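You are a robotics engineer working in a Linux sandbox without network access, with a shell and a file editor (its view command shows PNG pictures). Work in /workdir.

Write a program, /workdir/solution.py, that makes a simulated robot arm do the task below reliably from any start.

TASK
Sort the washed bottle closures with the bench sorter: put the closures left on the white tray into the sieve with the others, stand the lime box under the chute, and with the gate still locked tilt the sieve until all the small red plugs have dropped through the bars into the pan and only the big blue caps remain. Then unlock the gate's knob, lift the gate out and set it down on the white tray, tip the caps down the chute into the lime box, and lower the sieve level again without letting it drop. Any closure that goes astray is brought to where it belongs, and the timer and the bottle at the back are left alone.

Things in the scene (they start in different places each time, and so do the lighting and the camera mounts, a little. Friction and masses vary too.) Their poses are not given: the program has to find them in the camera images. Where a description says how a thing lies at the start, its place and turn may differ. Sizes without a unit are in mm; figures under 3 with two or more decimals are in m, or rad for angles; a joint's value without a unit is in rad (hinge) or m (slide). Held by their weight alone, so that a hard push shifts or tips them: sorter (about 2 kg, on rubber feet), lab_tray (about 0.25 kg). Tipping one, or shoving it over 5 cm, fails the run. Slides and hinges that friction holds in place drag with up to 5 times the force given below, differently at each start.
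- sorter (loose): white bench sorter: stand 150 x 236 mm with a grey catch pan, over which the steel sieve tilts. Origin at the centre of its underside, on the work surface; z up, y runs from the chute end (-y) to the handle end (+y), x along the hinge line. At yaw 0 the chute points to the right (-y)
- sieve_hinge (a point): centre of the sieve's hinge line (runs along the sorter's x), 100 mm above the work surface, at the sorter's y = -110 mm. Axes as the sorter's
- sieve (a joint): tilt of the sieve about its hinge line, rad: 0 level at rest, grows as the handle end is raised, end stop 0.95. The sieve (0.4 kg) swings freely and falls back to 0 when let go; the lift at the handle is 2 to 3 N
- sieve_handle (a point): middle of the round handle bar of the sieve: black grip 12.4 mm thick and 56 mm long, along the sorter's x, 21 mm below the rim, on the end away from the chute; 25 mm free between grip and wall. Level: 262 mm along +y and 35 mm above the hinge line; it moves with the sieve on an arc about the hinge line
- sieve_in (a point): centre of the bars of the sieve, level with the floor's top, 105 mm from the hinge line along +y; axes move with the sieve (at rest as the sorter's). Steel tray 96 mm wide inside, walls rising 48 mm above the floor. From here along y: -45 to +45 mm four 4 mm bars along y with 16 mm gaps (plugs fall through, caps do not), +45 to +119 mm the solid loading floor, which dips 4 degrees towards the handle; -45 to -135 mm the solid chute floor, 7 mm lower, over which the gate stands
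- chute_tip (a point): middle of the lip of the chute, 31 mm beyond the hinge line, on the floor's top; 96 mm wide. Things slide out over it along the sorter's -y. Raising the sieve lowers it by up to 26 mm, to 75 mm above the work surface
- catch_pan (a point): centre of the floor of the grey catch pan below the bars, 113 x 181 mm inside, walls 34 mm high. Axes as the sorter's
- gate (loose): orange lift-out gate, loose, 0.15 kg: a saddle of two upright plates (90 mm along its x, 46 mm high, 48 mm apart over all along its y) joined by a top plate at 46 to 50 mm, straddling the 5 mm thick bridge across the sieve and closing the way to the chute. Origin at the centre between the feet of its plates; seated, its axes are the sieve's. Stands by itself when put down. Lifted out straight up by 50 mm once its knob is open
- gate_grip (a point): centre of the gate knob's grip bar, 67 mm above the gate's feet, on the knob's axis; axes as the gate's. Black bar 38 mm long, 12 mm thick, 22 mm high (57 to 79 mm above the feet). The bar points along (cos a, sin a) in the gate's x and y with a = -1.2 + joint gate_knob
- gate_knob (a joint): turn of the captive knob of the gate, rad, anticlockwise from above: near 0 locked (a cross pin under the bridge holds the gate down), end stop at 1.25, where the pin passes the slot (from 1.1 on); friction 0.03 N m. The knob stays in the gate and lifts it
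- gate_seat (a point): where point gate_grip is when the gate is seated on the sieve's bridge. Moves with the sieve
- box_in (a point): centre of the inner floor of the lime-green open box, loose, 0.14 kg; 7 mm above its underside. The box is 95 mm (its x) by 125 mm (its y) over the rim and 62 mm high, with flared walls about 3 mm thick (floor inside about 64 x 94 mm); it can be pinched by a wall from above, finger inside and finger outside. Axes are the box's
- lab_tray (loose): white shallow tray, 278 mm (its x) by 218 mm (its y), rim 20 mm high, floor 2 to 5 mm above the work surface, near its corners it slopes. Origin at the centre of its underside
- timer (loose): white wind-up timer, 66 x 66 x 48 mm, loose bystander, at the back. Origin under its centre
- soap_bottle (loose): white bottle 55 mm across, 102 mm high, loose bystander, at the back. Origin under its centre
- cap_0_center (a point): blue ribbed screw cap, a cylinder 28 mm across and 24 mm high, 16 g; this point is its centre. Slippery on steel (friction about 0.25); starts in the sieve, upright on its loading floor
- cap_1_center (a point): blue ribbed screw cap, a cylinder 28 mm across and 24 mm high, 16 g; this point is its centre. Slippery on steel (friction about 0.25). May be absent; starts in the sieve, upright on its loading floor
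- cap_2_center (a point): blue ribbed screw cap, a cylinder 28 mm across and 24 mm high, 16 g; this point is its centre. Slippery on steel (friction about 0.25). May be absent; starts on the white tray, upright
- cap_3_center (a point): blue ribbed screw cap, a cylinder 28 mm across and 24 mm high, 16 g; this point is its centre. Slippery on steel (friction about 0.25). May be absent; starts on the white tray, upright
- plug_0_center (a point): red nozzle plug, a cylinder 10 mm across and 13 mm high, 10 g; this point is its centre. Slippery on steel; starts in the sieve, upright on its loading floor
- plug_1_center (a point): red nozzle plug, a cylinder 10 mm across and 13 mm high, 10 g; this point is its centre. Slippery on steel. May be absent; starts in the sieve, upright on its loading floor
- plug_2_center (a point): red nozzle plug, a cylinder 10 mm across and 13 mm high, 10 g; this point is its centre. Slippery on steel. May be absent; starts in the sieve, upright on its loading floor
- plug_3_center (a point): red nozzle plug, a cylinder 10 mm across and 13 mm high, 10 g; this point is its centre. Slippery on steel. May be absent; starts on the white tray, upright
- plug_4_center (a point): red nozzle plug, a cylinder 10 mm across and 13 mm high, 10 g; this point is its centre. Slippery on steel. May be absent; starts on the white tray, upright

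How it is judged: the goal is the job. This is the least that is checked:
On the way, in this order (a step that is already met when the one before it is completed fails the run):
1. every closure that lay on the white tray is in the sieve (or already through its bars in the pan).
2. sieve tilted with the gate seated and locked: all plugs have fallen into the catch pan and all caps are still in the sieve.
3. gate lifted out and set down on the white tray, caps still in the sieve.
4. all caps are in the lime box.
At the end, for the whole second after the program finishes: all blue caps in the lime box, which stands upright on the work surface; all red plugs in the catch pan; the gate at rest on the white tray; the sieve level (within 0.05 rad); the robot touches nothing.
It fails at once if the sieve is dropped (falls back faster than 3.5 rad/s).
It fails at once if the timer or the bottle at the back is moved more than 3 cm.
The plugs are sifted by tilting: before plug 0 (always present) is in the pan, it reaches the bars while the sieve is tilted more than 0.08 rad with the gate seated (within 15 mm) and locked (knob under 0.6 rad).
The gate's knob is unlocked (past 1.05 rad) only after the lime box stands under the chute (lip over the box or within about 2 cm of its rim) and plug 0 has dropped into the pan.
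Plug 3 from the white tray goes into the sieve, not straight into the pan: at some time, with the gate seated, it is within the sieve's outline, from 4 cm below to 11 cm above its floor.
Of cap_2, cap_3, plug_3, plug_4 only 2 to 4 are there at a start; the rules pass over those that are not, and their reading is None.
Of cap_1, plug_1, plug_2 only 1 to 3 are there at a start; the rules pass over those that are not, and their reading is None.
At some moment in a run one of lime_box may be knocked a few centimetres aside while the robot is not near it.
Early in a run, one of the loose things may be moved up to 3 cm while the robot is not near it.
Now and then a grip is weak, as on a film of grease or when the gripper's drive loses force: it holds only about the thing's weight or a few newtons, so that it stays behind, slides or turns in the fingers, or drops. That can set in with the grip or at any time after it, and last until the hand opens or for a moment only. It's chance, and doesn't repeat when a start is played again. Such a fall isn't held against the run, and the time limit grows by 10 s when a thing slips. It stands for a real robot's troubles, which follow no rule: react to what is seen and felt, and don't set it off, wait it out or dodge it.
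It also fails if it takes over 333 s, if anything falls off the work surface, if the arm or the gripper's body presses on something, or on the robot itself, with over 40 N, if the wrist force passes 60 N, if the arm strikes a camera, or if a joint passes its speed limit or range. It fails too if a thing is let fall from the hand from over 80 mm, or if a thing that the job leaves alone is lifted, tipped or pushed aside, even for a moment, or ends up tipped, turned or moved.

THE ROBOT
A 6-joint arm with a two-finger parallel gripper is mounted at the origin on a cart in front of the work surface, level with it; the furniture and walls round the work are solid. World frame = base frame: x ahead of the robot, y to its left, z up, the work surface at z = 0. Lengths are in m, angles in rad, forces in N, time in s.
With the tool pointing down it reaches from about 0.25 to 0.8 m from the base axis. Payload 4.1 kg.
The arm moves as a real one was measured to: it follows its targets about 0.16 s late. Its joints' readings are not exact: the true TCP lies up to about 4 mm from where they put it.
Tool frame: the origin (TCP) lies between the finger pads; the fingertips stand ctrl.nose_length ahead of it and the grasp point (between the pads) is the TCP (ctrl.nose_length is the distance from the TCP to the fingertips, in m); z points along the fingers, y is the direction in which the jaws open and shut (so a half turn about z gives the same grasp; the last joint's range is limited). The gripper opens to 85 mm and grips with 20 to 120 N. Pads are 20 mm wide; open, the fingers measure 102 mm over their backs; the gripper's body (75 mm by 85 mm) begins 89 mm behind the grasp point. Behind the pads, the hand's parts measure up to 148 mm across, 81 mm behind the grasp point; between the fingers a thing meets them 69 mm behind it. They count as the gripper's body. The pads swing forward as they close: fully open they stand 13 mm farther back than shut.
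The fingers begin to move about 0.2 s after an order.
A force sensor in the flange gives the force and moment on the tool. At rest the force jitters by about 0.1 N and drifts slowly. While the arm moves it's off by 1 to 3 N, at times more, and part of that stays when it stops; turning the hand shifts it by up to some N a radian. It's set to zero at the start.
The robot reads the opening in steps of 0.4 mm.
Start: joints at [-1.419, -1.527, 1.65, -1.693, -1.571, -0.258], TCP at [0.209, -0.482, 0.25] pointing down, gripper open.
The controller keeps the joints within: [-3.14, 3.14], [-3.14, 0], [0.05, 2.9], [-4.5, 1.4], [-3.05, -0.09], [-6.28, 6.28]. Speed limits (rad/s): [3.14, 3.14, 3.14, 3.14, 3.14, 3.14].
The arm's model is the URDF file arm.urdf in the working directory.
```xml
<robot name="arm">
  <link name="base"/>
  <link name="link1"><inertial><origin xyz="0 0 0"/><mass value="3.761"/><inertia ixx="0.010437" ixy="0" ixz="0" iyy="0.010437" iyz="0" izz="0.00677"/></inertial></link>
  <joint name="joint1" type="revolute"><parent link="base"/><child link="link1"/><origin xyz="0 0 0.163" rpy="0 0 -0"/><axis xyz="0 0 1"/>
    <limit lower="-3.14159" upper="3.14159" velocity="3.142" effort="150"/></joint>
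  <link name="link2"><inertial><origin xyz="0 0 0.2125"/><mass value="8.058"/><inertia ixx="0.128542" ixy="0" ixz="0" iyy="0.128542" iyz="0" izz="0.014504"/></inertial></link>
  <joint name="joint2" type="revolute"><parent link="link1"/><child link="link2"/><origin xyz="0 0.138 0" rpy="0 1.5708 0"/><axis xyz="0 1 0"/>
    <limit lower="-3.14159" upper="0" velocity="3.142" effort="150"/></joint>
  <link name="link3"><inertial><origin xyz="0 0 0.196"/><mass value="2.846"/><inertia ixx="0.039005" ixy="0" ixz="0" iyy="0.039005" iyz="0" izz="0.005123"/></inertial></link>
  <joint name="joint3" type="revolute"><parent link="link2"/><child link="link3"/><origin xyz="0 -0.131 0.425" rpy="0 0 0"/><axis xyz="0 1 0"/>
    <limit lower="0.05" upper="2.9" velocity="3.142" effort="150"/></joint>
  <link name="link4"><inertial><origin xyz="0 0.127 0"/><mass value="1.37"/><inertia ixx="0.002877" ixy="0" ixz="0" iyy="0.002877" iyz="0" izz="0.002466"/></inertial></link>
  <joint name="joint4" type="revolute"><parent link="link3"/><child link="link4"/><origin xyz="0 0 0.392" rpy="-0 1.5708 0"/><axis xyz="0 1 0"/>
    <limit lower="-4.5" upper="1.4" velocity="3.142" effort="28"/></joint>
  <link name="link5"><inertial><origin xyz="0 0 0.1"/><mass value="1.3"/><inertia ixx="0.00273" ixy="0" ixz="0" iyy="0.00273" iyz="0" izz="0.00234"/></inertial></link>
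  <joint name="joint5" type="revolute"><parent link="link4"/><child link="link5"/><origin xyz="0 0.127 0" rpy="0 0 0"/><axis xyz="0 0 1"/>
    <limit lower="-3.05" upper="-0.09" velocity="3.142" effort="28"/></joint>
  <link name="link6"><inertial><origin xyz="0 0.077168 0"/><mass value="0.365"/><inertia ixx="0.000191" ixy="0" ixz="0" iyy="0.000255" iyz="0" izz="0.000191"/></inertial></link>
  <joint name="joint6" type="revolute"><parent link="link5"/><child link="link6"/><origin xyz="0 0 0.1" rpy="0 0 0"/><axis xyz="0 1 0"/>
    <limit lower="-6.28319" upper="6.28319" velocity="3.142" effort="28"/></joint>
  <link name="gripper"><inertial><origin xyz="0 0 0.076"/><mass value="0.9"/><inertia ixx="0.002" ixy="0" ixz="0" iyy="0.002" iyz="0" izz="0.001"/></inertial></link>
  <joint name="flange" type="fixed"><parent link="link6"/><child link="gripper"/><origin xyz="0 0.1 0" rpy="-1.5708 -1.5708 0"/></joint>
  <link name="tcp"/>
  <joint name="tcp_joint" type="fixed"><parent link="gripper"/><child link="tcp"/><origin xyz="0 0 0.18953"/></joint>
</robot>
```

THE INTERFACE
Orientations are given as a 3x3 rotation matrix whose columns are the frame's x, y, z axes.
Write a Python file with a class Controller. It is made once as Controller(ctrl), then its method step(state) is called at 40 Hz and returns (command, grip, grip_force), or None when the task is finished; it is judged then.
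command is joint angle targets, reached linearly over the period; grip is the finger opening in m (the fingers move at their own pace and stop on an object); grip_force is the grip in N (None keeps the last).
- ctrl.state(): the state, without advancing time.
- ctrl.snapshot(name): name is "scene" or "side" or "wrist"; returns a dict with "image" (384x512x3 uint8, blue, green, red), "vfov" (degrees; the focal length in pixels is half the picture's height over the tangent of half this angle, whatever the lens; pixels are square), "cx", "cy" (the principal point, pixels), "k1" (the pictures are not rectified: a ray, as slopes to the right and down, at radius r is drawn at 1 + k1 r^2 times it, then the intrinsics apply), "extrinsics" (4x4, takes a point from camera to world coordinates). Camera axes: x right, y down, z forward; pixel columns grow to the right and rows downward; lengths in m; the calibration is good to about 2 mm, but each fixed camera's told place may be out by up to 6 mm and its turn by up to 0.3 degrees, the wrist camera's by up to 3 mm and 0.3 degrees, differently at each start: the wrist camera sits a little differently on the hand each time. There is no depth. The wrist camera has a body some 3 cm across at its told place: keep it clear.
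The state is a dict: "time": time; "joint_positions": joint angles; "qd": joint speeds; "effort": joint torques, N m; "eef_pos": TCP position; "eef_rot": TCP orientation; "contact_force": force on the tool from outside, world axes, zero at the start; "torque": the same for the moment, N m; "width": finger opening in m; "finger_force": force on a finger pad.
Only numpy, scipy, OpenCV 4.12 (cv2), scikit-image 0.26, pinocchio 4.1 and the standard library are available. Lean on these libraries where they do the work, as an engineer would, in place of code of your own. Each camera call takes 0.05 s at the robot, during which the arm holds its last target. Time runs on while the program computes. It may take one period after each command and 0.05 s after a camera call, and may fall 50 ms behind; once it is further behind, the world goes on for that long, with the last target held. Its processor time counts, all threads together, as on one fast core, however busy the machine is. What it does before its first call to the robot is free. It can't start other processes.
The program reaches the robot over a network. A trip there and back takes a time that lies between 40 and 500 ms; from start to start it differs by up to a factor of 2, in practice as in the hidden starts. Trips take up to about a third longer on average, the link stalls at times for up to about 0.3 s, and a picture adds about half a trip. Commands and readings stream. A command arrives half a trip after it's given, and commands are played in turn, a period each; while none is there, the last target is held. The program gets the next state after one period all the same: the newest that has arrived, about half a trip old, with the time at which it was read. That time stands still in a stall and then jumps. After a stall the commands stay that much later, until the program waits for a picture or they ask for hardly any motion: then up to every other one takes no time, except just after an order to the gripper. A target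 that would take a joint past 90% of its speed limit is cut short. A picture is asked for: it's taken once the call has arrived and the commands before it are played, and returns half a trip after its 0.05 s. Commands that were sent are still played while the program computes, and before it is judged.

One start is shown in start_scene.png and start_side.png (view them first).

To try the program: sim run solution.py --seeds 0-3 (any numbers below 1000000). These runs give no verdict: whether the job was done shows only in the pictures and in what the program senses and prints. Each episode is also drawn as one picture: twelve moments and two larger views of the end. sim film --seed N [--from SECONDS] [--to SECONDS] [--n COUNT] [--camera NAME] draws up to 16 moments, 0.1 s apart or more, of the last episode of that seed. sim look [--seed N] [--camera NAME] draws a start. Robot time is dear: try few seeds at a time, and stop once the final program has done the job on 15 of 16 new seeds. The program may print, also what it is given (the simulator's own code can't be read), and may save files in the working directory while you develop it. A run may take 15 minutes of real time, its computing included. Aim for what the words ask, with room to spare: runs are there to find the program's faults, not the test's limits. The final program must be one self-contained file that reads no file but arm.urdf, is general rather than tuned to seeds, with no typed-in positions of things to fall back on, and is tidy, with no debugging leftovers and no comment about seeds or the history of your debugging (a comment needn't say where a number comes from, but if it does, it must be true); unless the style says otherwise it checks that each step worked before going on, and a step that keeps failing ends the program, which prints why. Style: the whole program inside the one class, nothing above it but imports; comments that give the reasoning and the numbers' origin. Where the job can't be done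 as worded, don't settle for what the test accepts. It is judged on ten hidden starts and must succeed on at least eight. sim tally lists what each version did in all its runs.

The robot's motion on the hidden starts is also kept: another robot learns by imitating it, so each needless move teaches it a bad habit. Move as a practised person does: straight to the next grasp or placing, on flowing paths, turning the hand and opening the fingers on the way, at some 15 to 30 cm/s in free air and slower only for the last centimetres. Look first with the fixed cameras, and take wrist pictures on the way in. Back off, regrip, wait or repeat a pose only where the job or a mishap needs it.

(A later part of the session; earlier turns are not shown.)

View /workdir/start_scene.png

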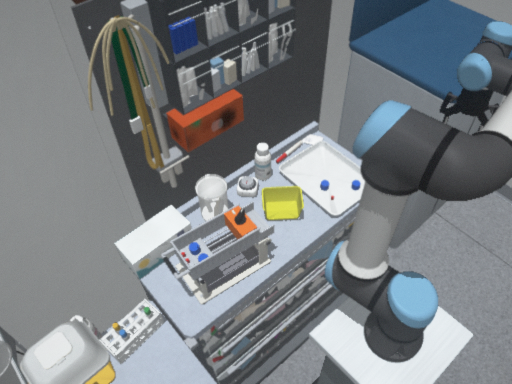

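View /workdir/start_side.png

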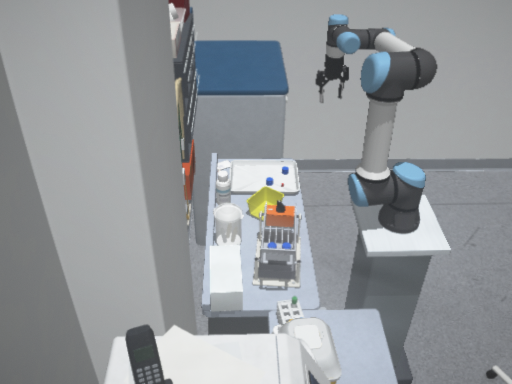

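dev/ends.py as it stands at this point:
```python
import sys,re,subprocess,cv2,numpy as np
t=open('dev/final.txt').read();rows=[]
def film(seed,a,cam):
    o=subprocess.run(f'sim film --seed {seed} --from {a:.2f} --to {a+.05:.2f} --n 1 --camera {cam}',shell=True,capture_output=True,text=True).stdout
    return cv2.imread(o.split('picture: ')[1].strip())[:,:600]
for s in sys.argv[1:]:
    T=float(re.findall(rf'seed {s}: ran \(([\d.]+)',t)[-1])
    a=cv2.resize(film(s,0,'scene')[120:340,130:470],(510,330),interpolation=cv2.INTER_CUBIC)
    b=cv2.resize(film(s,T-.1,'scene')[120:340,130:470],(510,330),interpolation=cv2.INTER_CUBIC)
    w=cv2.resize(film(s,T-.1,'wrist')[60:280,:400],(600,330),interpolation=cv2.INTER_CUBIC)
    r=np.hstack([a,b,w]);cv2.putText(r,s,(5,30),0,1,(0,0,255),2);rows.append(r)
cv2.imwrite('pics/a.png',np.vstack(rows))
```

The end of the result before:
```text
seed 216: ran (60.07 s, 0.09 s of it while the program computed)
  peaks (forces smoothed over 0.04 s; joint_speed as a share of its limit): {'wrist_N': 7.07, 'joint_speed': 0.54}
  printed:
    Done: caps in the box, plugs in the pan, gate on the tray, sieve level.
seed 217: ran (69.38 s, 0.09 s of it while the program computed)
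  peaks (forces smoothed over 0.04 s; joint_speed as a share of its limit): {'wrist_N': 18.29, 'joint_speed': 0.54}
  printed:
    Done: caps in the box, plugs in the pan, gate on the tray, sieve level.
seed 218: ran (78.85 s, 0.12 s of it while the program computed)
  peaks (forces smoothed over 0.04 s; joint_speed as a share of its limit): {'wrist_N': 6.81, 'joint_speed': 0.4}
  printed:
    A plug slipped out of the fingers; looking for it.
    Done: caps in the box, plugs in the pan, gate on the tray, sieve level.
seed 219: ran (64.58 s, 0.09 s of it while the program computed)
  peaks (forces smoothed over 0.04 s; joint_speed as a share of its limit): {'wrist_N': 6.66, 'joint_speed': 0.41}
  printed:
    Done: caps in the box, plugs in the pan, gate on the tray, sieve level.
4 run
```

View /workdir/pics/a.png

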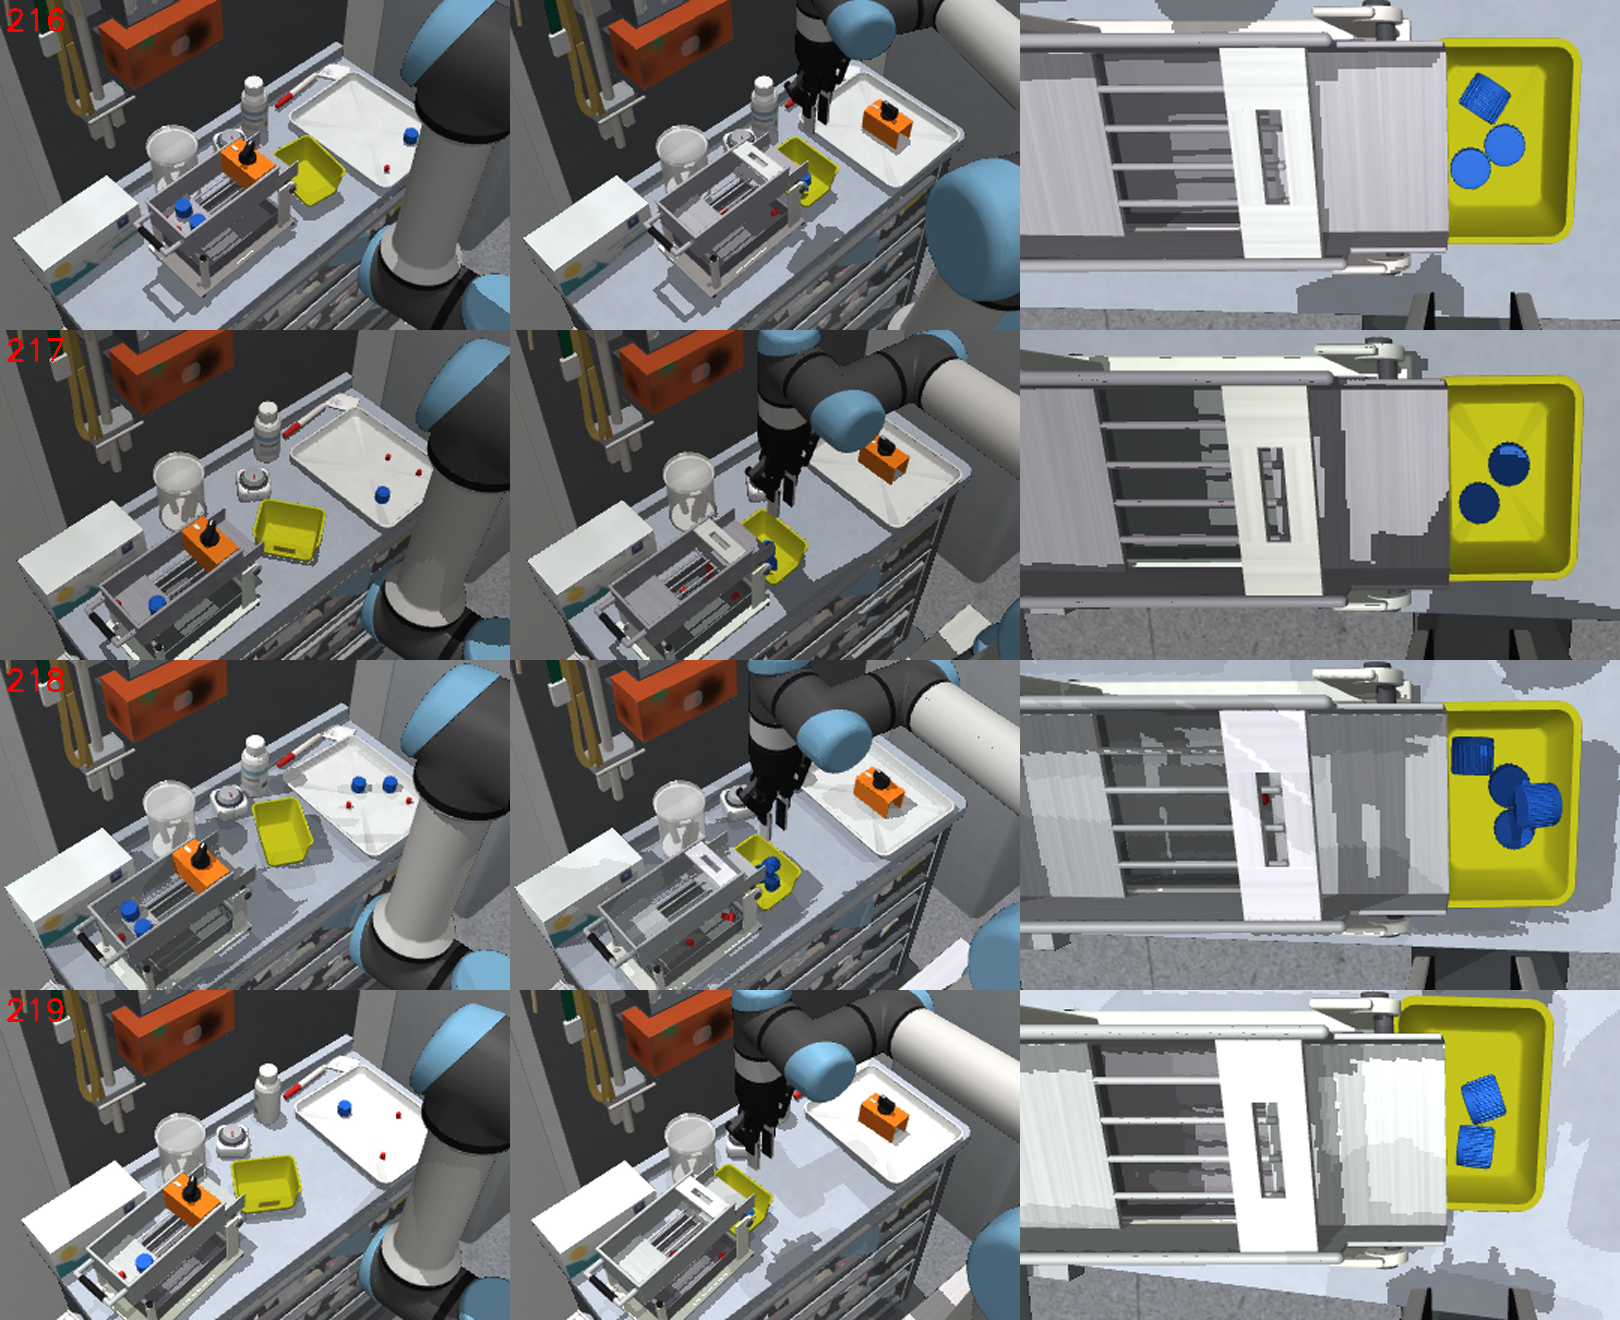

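```bash
cd /workdir && sim run solution.py --seeds 220-223 | tee -a dev/final.txt | grep -v drawn; python dev/ends.py 220 221 222 223; sim film --seed 218 --from 2 --to 44 --n 16 --camera wrist; cp $(ls -t pics/part* | head -1) pics/b.png
```

View /workdir/pics/a.png

View /workdir/pics/b.png

```text
seed 220: ran (79.13 s, 0.09 s of it while the program computed)
  peaks (forces smoothed over 0.04 s; joint_speed as a share of its limit): {'wrist_N': 7.49, 'joint_speed': 0.4}
  printed:
    Done: caps in the box, plugs in the pan, gate on the tray, sieve level.
seed 221: ran (63.21 s, 0.1 s of it while the program computed)
  peaks (forces smoothed over 0.04 s; joint_speed as a share of its limit): {'wrist_N': 6.88, 'joint_speed': 0.38}
  printed:
    Done: caps in the box, plugs in the pan, gate on the tray, sieve level.
seed 222: ran (71.15 s, 0.08 s of it while the program computed)
  peaks (forces smoothed over 0.04 s; joint_speed as a share of its limit): {'wrist_N': 6.62, 'joint_speed': 0.55}
  printed:
    Done: caps in the box, plugs in the pan, gate on the tray, sieve level.
seed 223: ran (94.05 s, 0.08 s of it while the program computed)
  peaks (forces smoothed over 0.04 s; joint_speed as a share of its limit): {'wrist_N': 7.05, 'joint_speed': 0.4}
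  printed:
    A plug slipped out of the fingers; looking for it.
    Done: caps in the box, plugs in the pan, gate on the tray, sieve level.
4 run
picture: /workdir/pics/part_67_218.png
```

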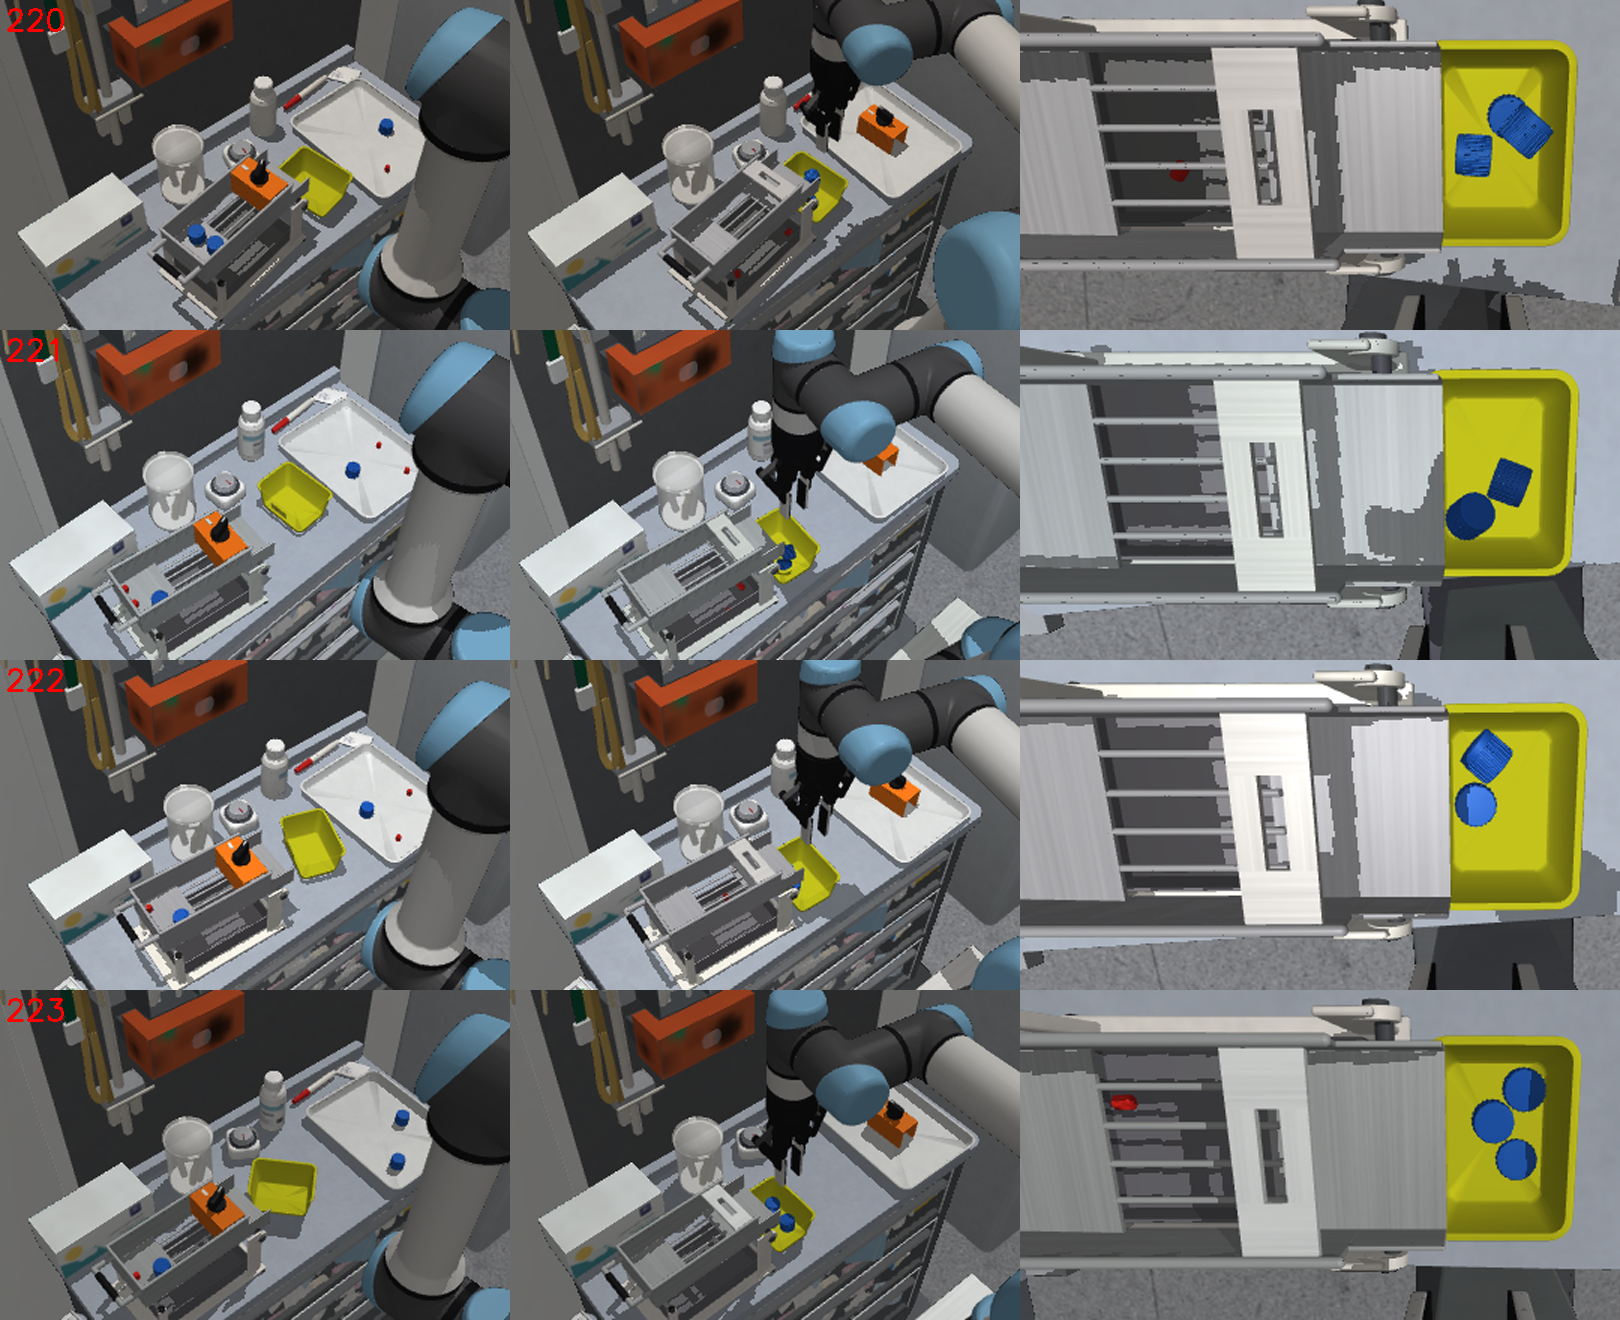

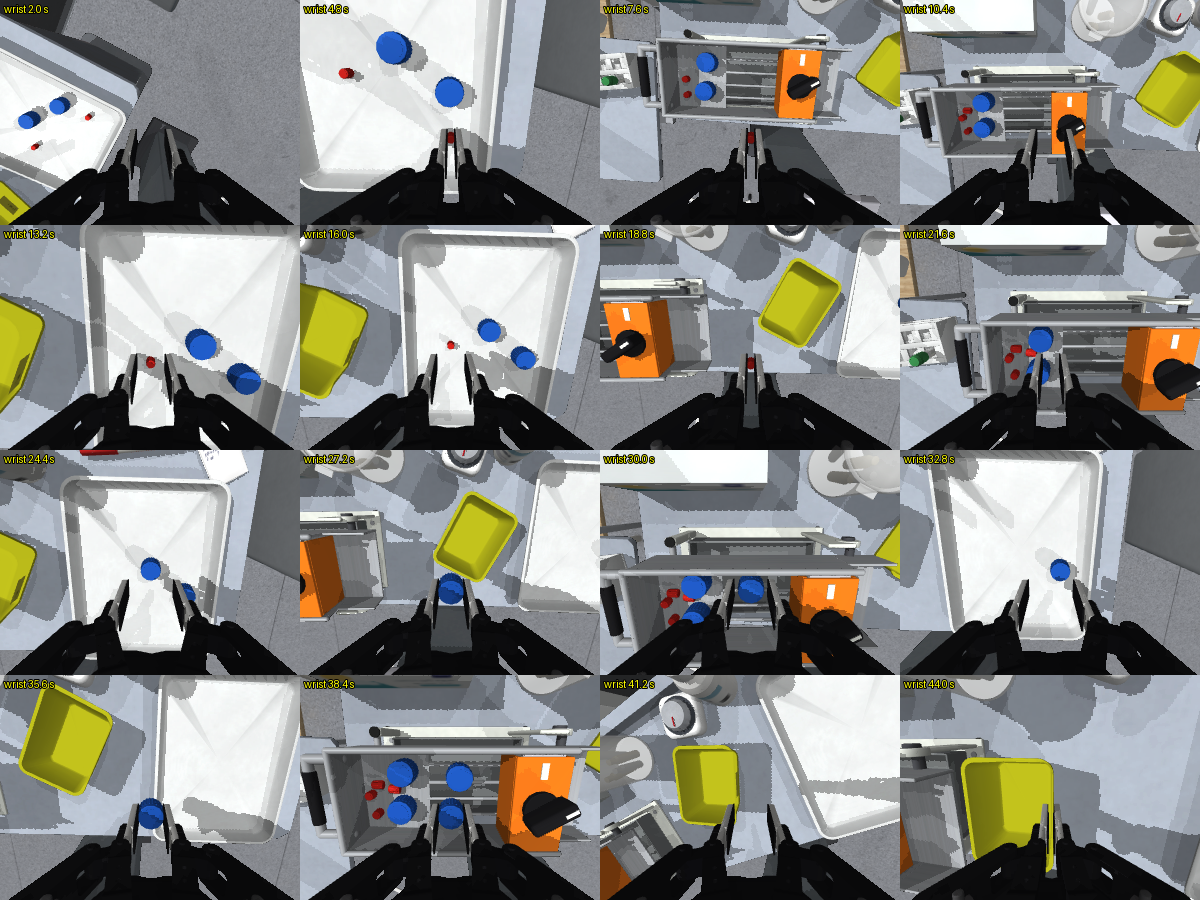

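```bash
cd /workdir && sim film --seed 223 --from 2 --to 50 --n 16 --camera wrist >/dev/null; cp $(ls -t pics/part* | head -1) pics/b.png;  sim film --seed 223 --from 52 --to 93 --n 16 --camera wrist >/dev/null; cp $(ls -t pics/part* | head -1) pics/c.png; python -c "
import cv2,numpy as np
cv2.imwrite('pics/a.png',np.vstack([cv2.imread('pics/b.png'),cv2.imread('pics/c.png')]))"; md5sum solution.py; wc -l solution.py; grep -n -i "seed\|debug\|todo\|open(" solution.py; sim tally | tail -30
```

View /workdir/pics/a.png

```text
49602e403927d35ee26de052805e8494  solution.py
1507 solution.py
versions 1-6: 15 runs
version 7, dbg.py: 6 runs, on seeds 1,4-8; peak wrist force 7 N, highest fall 146 mm, largest shift of a thing to be left alone 0 mm
version 8, dbg.py: 4 runs, on seeds 9-12; peak wrist force 17 N, highest fall 133 mm, largest shift of a thing to be left alone 0 mm
version 9, dbg.py: 6 runs, on seeds 9,13-17; peak wrist force 12 N, highest fall 161 mm, largest shift of a thing to be left alone 0 mm
version 10, dbg.py: 3 runs, on seeds 11,18-19; peak wrist force 49 N, highest fall 137 mm, largest shift of a thing to be left alone 2 mm
version 11, dbg.py: 24 runs, on seeds 100-123; peak wrist force 0 N, highest fall 0 mm, largest shift of a thing to be left alone 0 mm
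version 12, dbg.py: 2 runs, on seeds 102,110; peak wrist force 8 N, highest fall 138 mm, largest shift of a thing to be left alone 0 mm
version 13, dbg.py: 1 runs, on seeds 105; peak wrist force 10 N, highest fall 122 mm, largest shift of a thing to be left alone 0 mm
version 14, dbg.py: 1 runs, on seeds 105; peak wrist force 10 N, highest fall 114 mm, largest shift of a thing to be left alone 0 mm
version 15, solution.py: 4 runs, on seeds 200-203; peak wrist force 11 N, highest fall 128 mm, largest shift of a thing to be left alone 0 mm
version 16, dbg.py: 1 runs, on seeds 200; peak wrist force 12 N, highest fall 117 mm, largest shift of a thing to be left alone 0 mm
version 17, solution.py: 4 runs, on seeds 204-207; peak wrist force 8 N, highest fall 144 mm, largest shift of a thing to be left alone 0 mm
version 18, solution.py as it stands: 16 runs, on seeds 208-223; peak wrist force 18 N, highest fall 134 mm, largest shift of a thing to be left alone 1 mm
```

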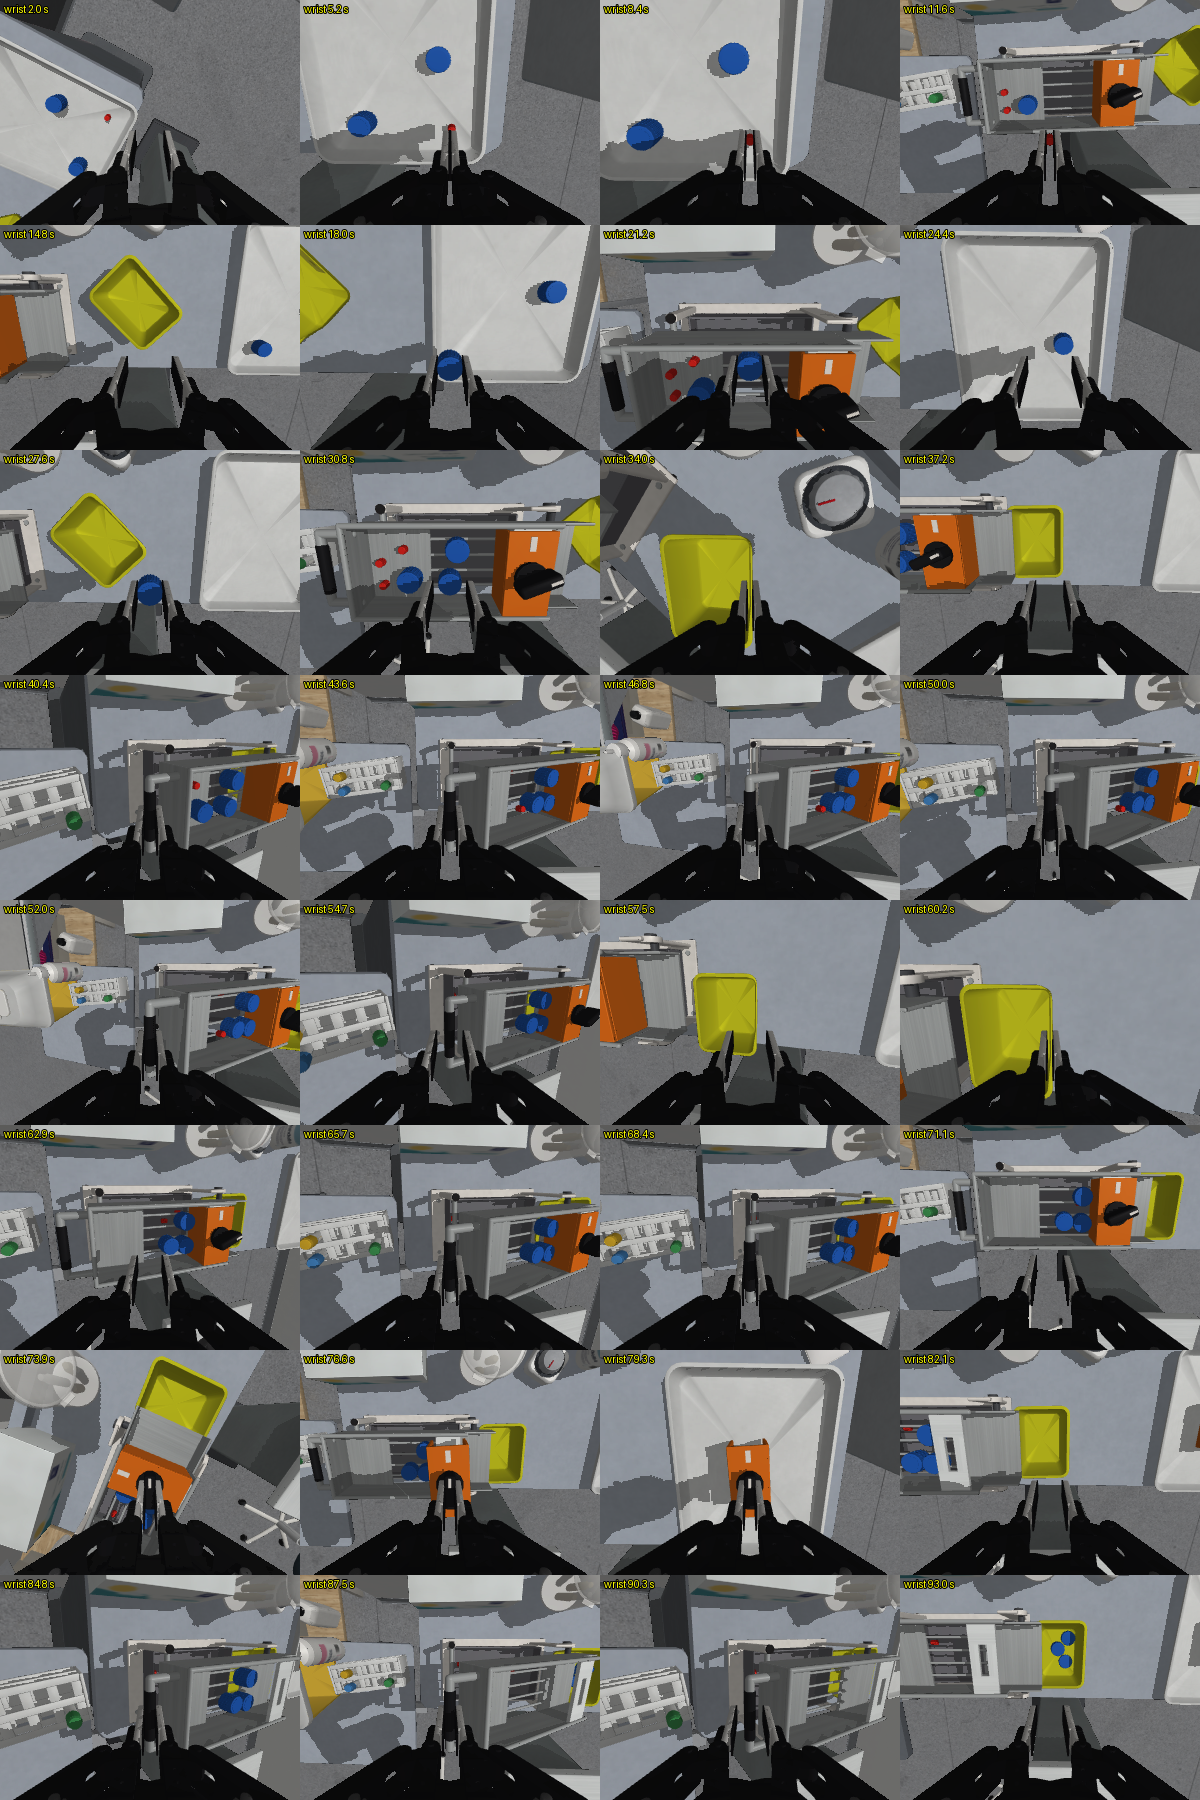

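```bash
cd /workdir && sim tally --help; sim tally | head; cat > dev/by.py <<'E'
import sys,re,subprocess,cv2,numpy as np
t=open('dev/final.txt').read();rows=[]
def film(seed,a,cam):
    o=subprocess.run(f'sim film --seed {seed} --from {a:.2f} --to {a+.05:.2f} --n 1 --camera {cam}',shell=True,capture_output=True,text=True).stdout
    return cv2.imread(o.split('picture: ')[1].strip())[:,:600]
for s in range(208,224):
    T=float(re.findall(rf'seed {s}: ran \(([\d.]+)',t)[-1])
    a,b=(film(s,x,'scene')[150:260,220:340] for x in (0,T-7))
    d=np.clip(cv2.absdiff(a,b).astype(int)*4,0,255).astype(np.uint8)
    r=cv2.resize(np.hstack([a,d]),None,fx=2,fy=2,interpolation=cv2.INTER_NEAREST);cv2.putText(r,str(s),(5,20),0,.7,(0,0,255),2);rows.append(r)
cv2.imwrite('pics/a.png',np.vstack([np.hstack(rows[i:i+4]) for i in range(0,16,4)]))
E
python dev/by.py
```

View /workdir/pics/a.png

```text
usage: sim tally [-h] [program]

positional arguments:
  program

options:
  -h, --help  show this help message and exit
versions 1-6: 15 runs
version 7, dbg.py: 6 runs, on seeds 1,4-8; peak wrist force 7 N, highest fall 146 mm, largest shift of a thing to be left alone 0 mm
version 8, dbg.py: 4 runs, on seeds 9-12; peak wrist force 17 N, highest fall 133 mm, largest shift of a thing to be left alone 0 mm
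version 9, dbg.py: 6 runs, on seeds 9,13-17; peak wrist force 12 N, highest fall 161 mm, largest shift of a thing to be left alone 0 mm
version 10, dbg.py: 3 runs, on seeds 11,18-19; peak wrist force 49 N, highest fall 137 mm, largest shift of a thing to be left alone 2 mm
version 11, dbg.py: 24 runs, on seeds 100-123; peak wrist force 0 N, highest fall 0 mm, largest shift of a thing to be left alone 0 mm
version 12, dbg.py: 2 runs, on seeds 102,110; peak wrist force 8 N, highest fall 138 mm, largest shift of a thing to be left alone 0 mm
version 13, dbg.py: 1 runs, on seeds 105; peak wrist force 10 N, highest fall 122 mm, largest shift of a thing to be left alone 0 mm
version 14, dbg.py: 1 runs, on seeds 105; peak wrist force 10 N, highest fall 114 mm, largest shift of a thing to be left alone 0 mm
version 15, solution.py: 4 runs, on seeds 200-203; peak wrist force 11 N, highest fall 128 mm, largest shift of a thing to be left alone 0 mm
```

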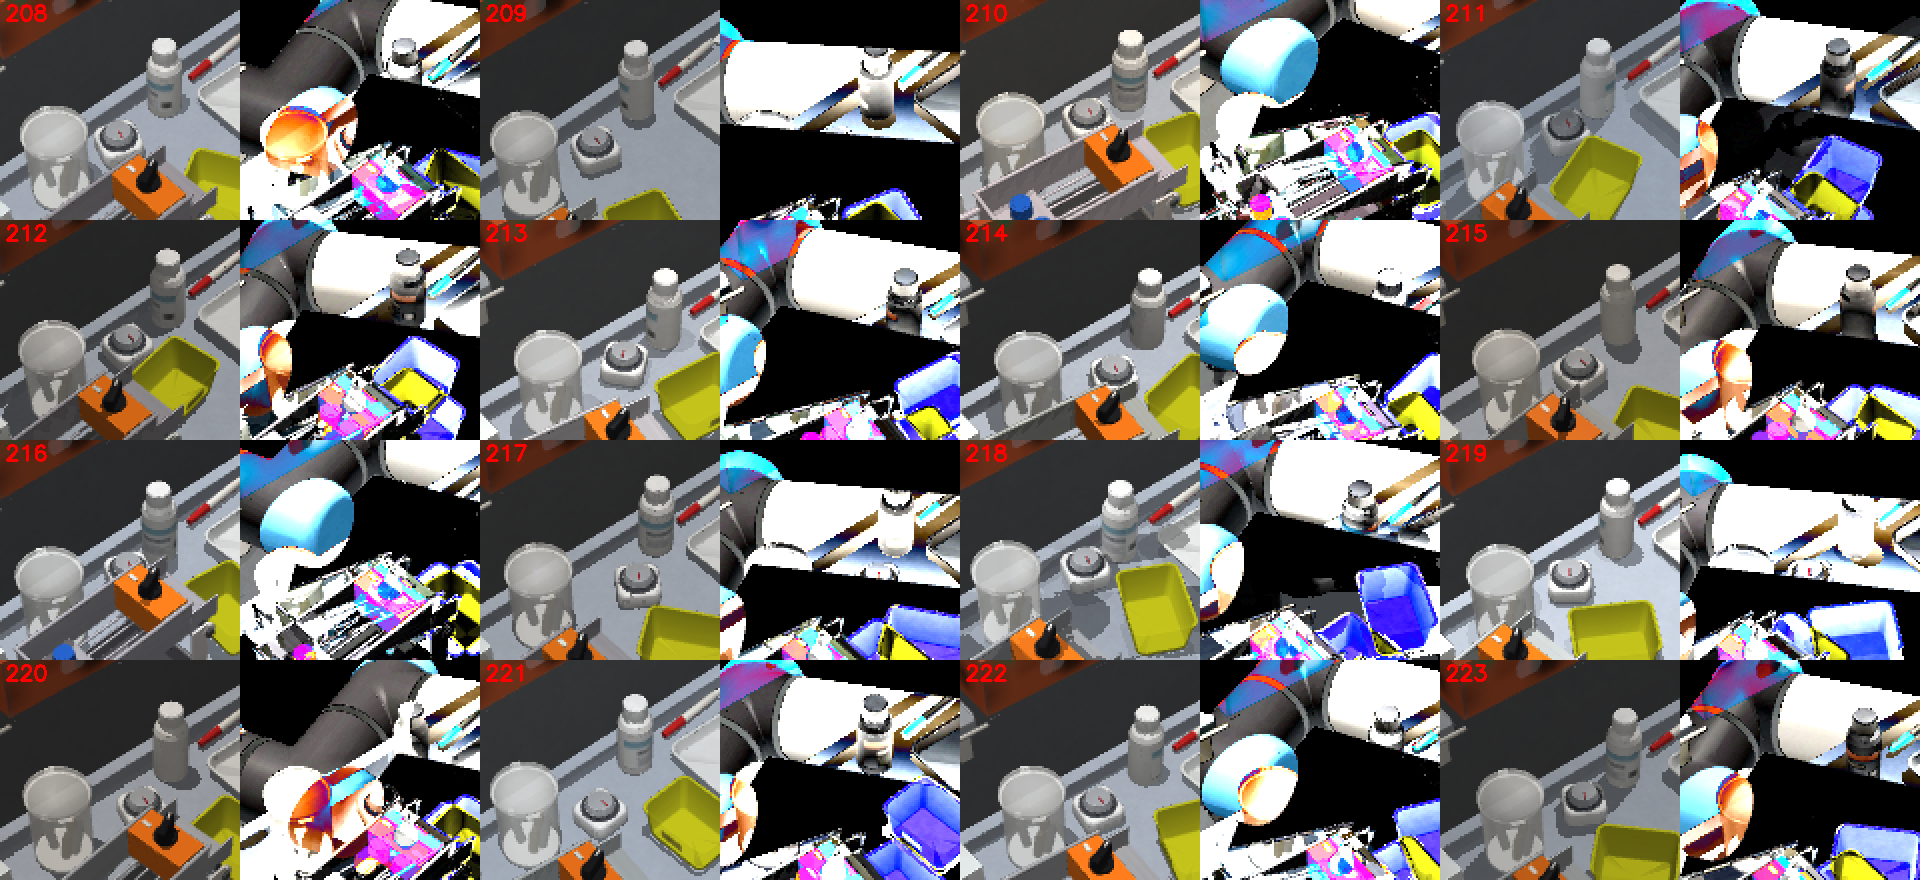

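```bash
cd /workdir && cat > dev/by2.py <<'E'
import sys,re,subprocess,cv2,numpy as np
t=open('dev/final.txt').read();rows=[]
def film(seed,a,cam):
    o=subprocess.run(f'sim film --seed {seed} --from {a:.2f} --to {a+.05:.2f} --n 1 --camera {cam}',shell=True,capture_output=True,text=True).stdout
    return cv2.imread(o.split('picture: ')[1].strip())[:,:600]
for s in range(208,224):
    T=float(re.findall(rf'seed {s}: ran \(([\d.]+)',t)[-1])
    a,b=(film(s,x,'scene')[150:350,170:430] for x in (0,T-.1))
    d=np.clip(cv2.absdiff(a,b).astype(int)*4,0,255).astype(np.uint8)
    r=cv2.resize(d,None,fx=1.85,fy=1.85,interpolation=cv2.INTER_NEAREST);cv2.putText(r,str(s),(5,20),0,.7,(0,0,255),2);rows.append(r)
cv2.imwrite('pics/a.png',np.vstack([np.hstack(rows[i:i+4]) for i in range(0,16,4)]))
E
python dev/by2.py
```

View /workdir/pics/a.png

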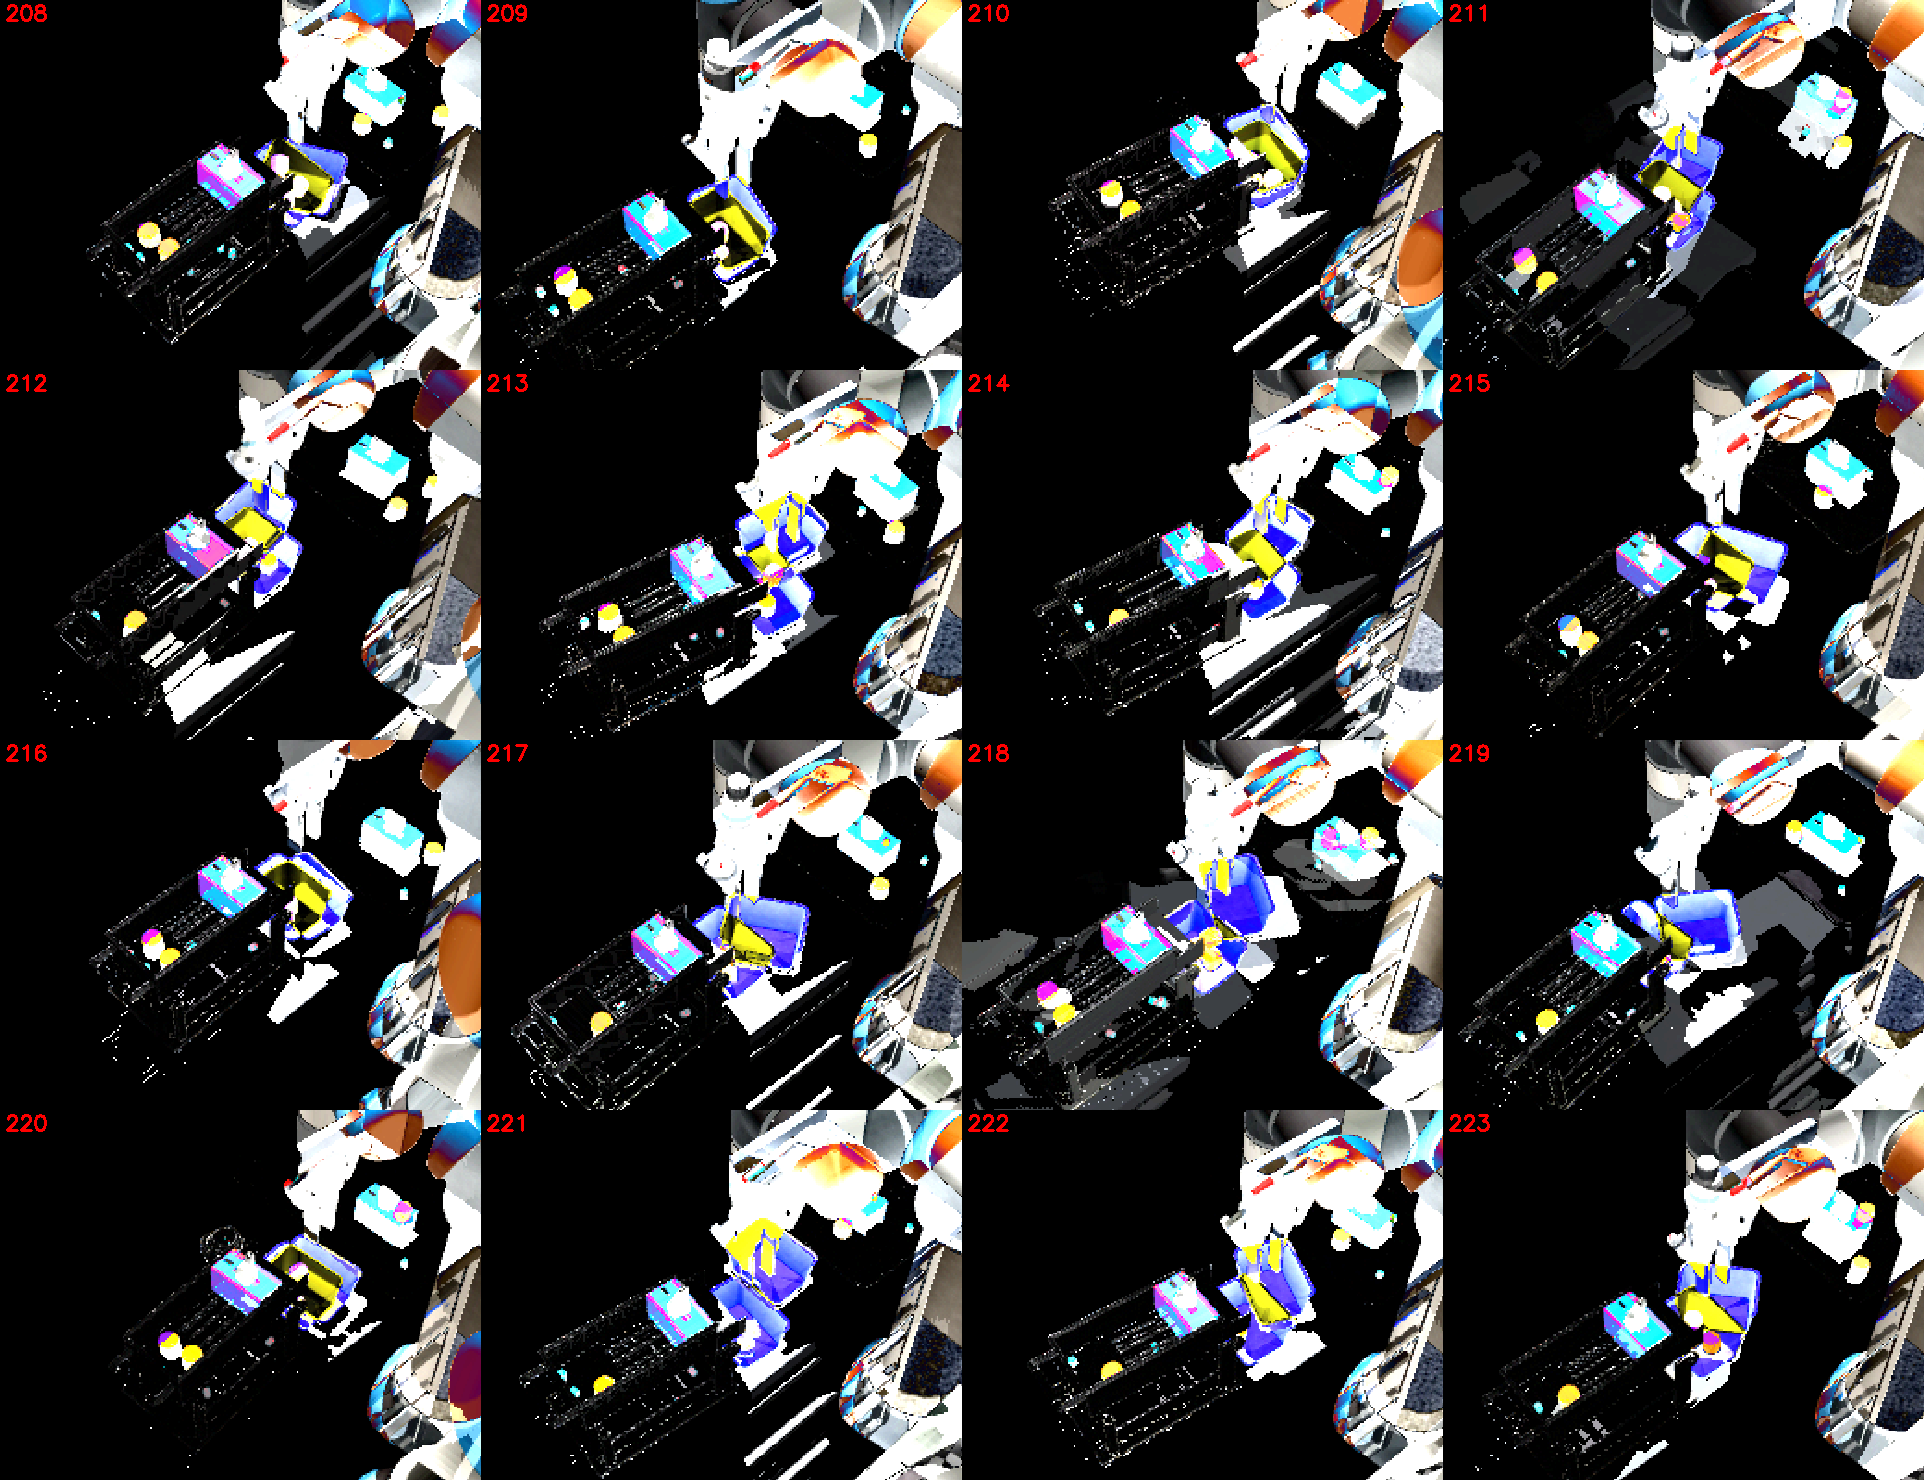

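```bash
cd /workdir && sim film --seed 220 --from 16 --to 78 --n 16 --camera scene >/dev/null; python - <<'E'
import cv2,numpy as np,subprocess
def film(seed,a,cam):
    o=subprocess.run(f'sim film --seed {seed} --from {a:.2f} --to {a+.05:.2f} --n 1 --camera {cam}',shell=True,capture_output=True,text=True).stdout
    return cv2.imread(o.split('picture: ')[1].strip())[:,:600]
a=film(220,0,'scene');T=[]
for t in np.arange(8,79,2):
    b=film(220,t,'scene');c=cv2.resize(b[170:270,250:370],None,fx=1.8,fy=1.8);d=np.clip(cv2.absdiff(a,b).astype(int)*5,0,255).astype(np.uint8)
    d=cv2.resize(d[200:240,268:308],(90,90),interpolation=0);e=np.zeros((180,90,3),np.uint8);e[:90]=d;cv2.putText(e,str(t),(5,130),0,1,(0,255,255),2);T.append(np.hstack([c,e]))
cv2.imwrite('pics/a.png',np.vstack([np.hstack(T[i:i+6]) for i in range(0,36,6)]))
E
```

View /workdir/pics/a.png

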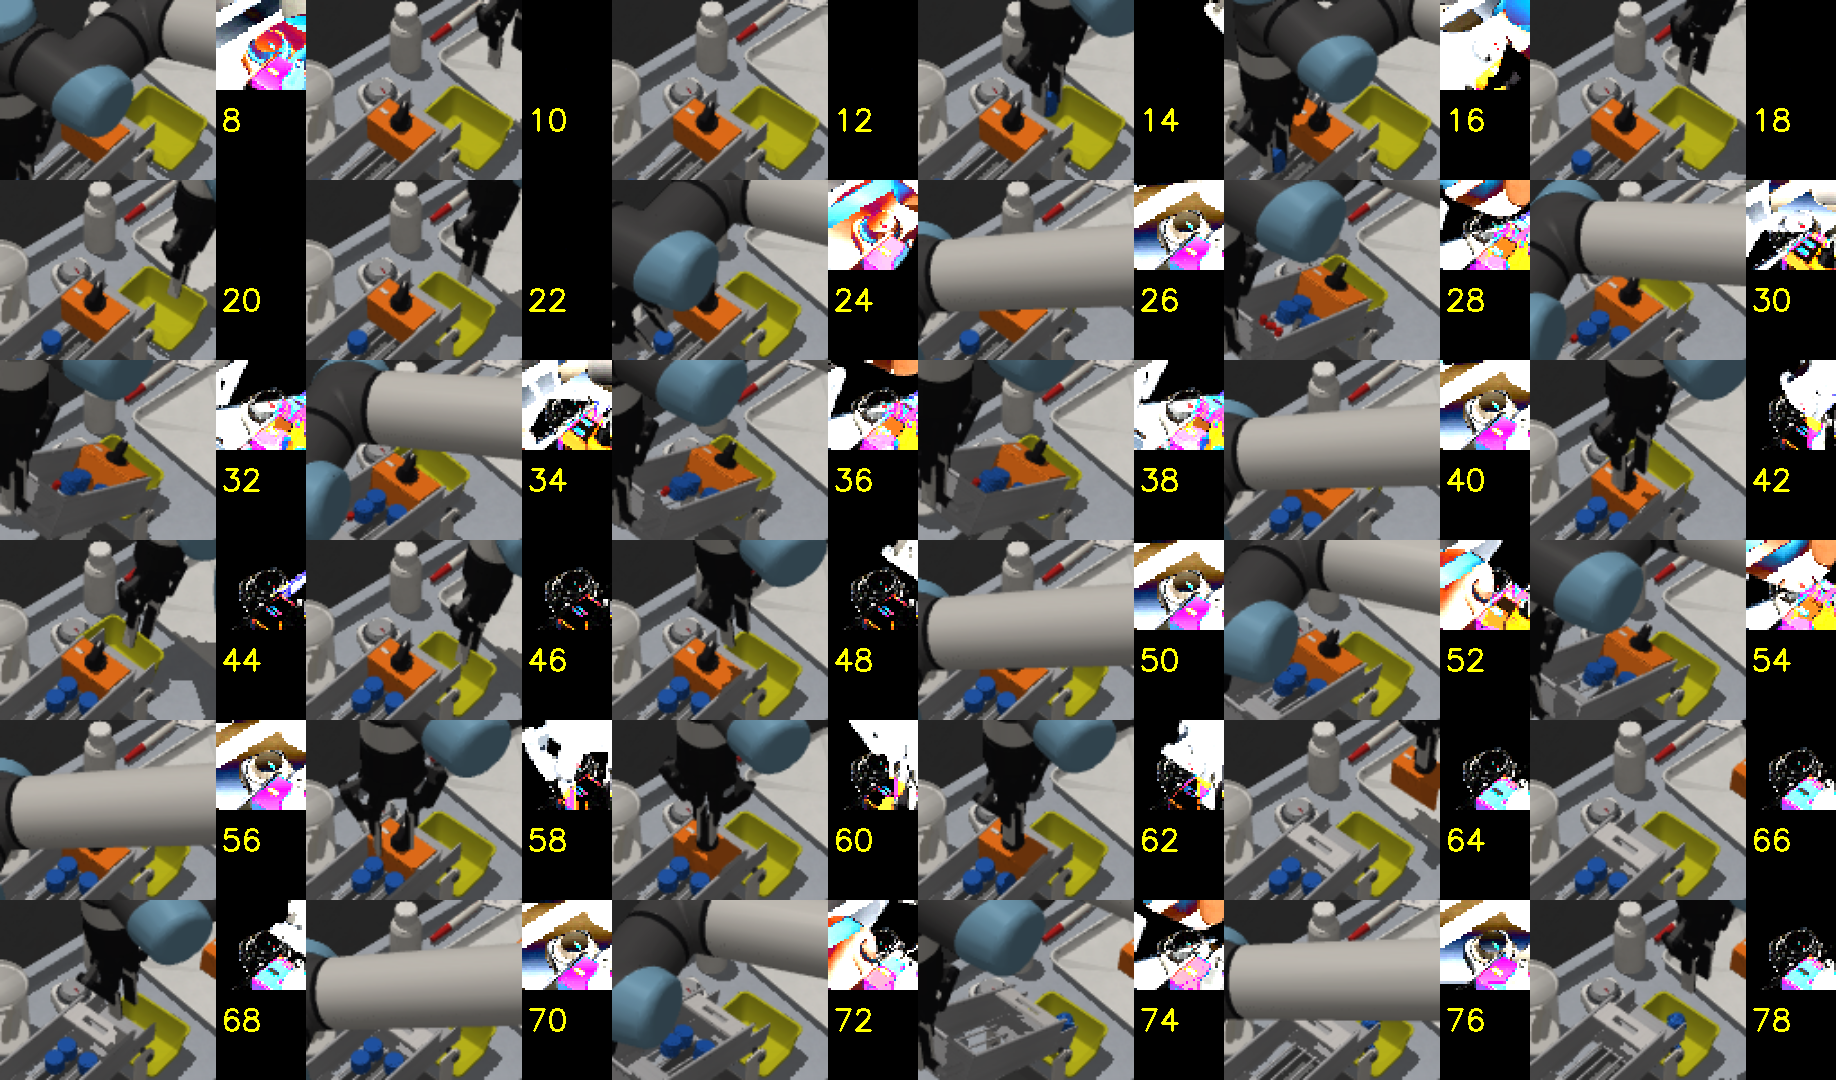

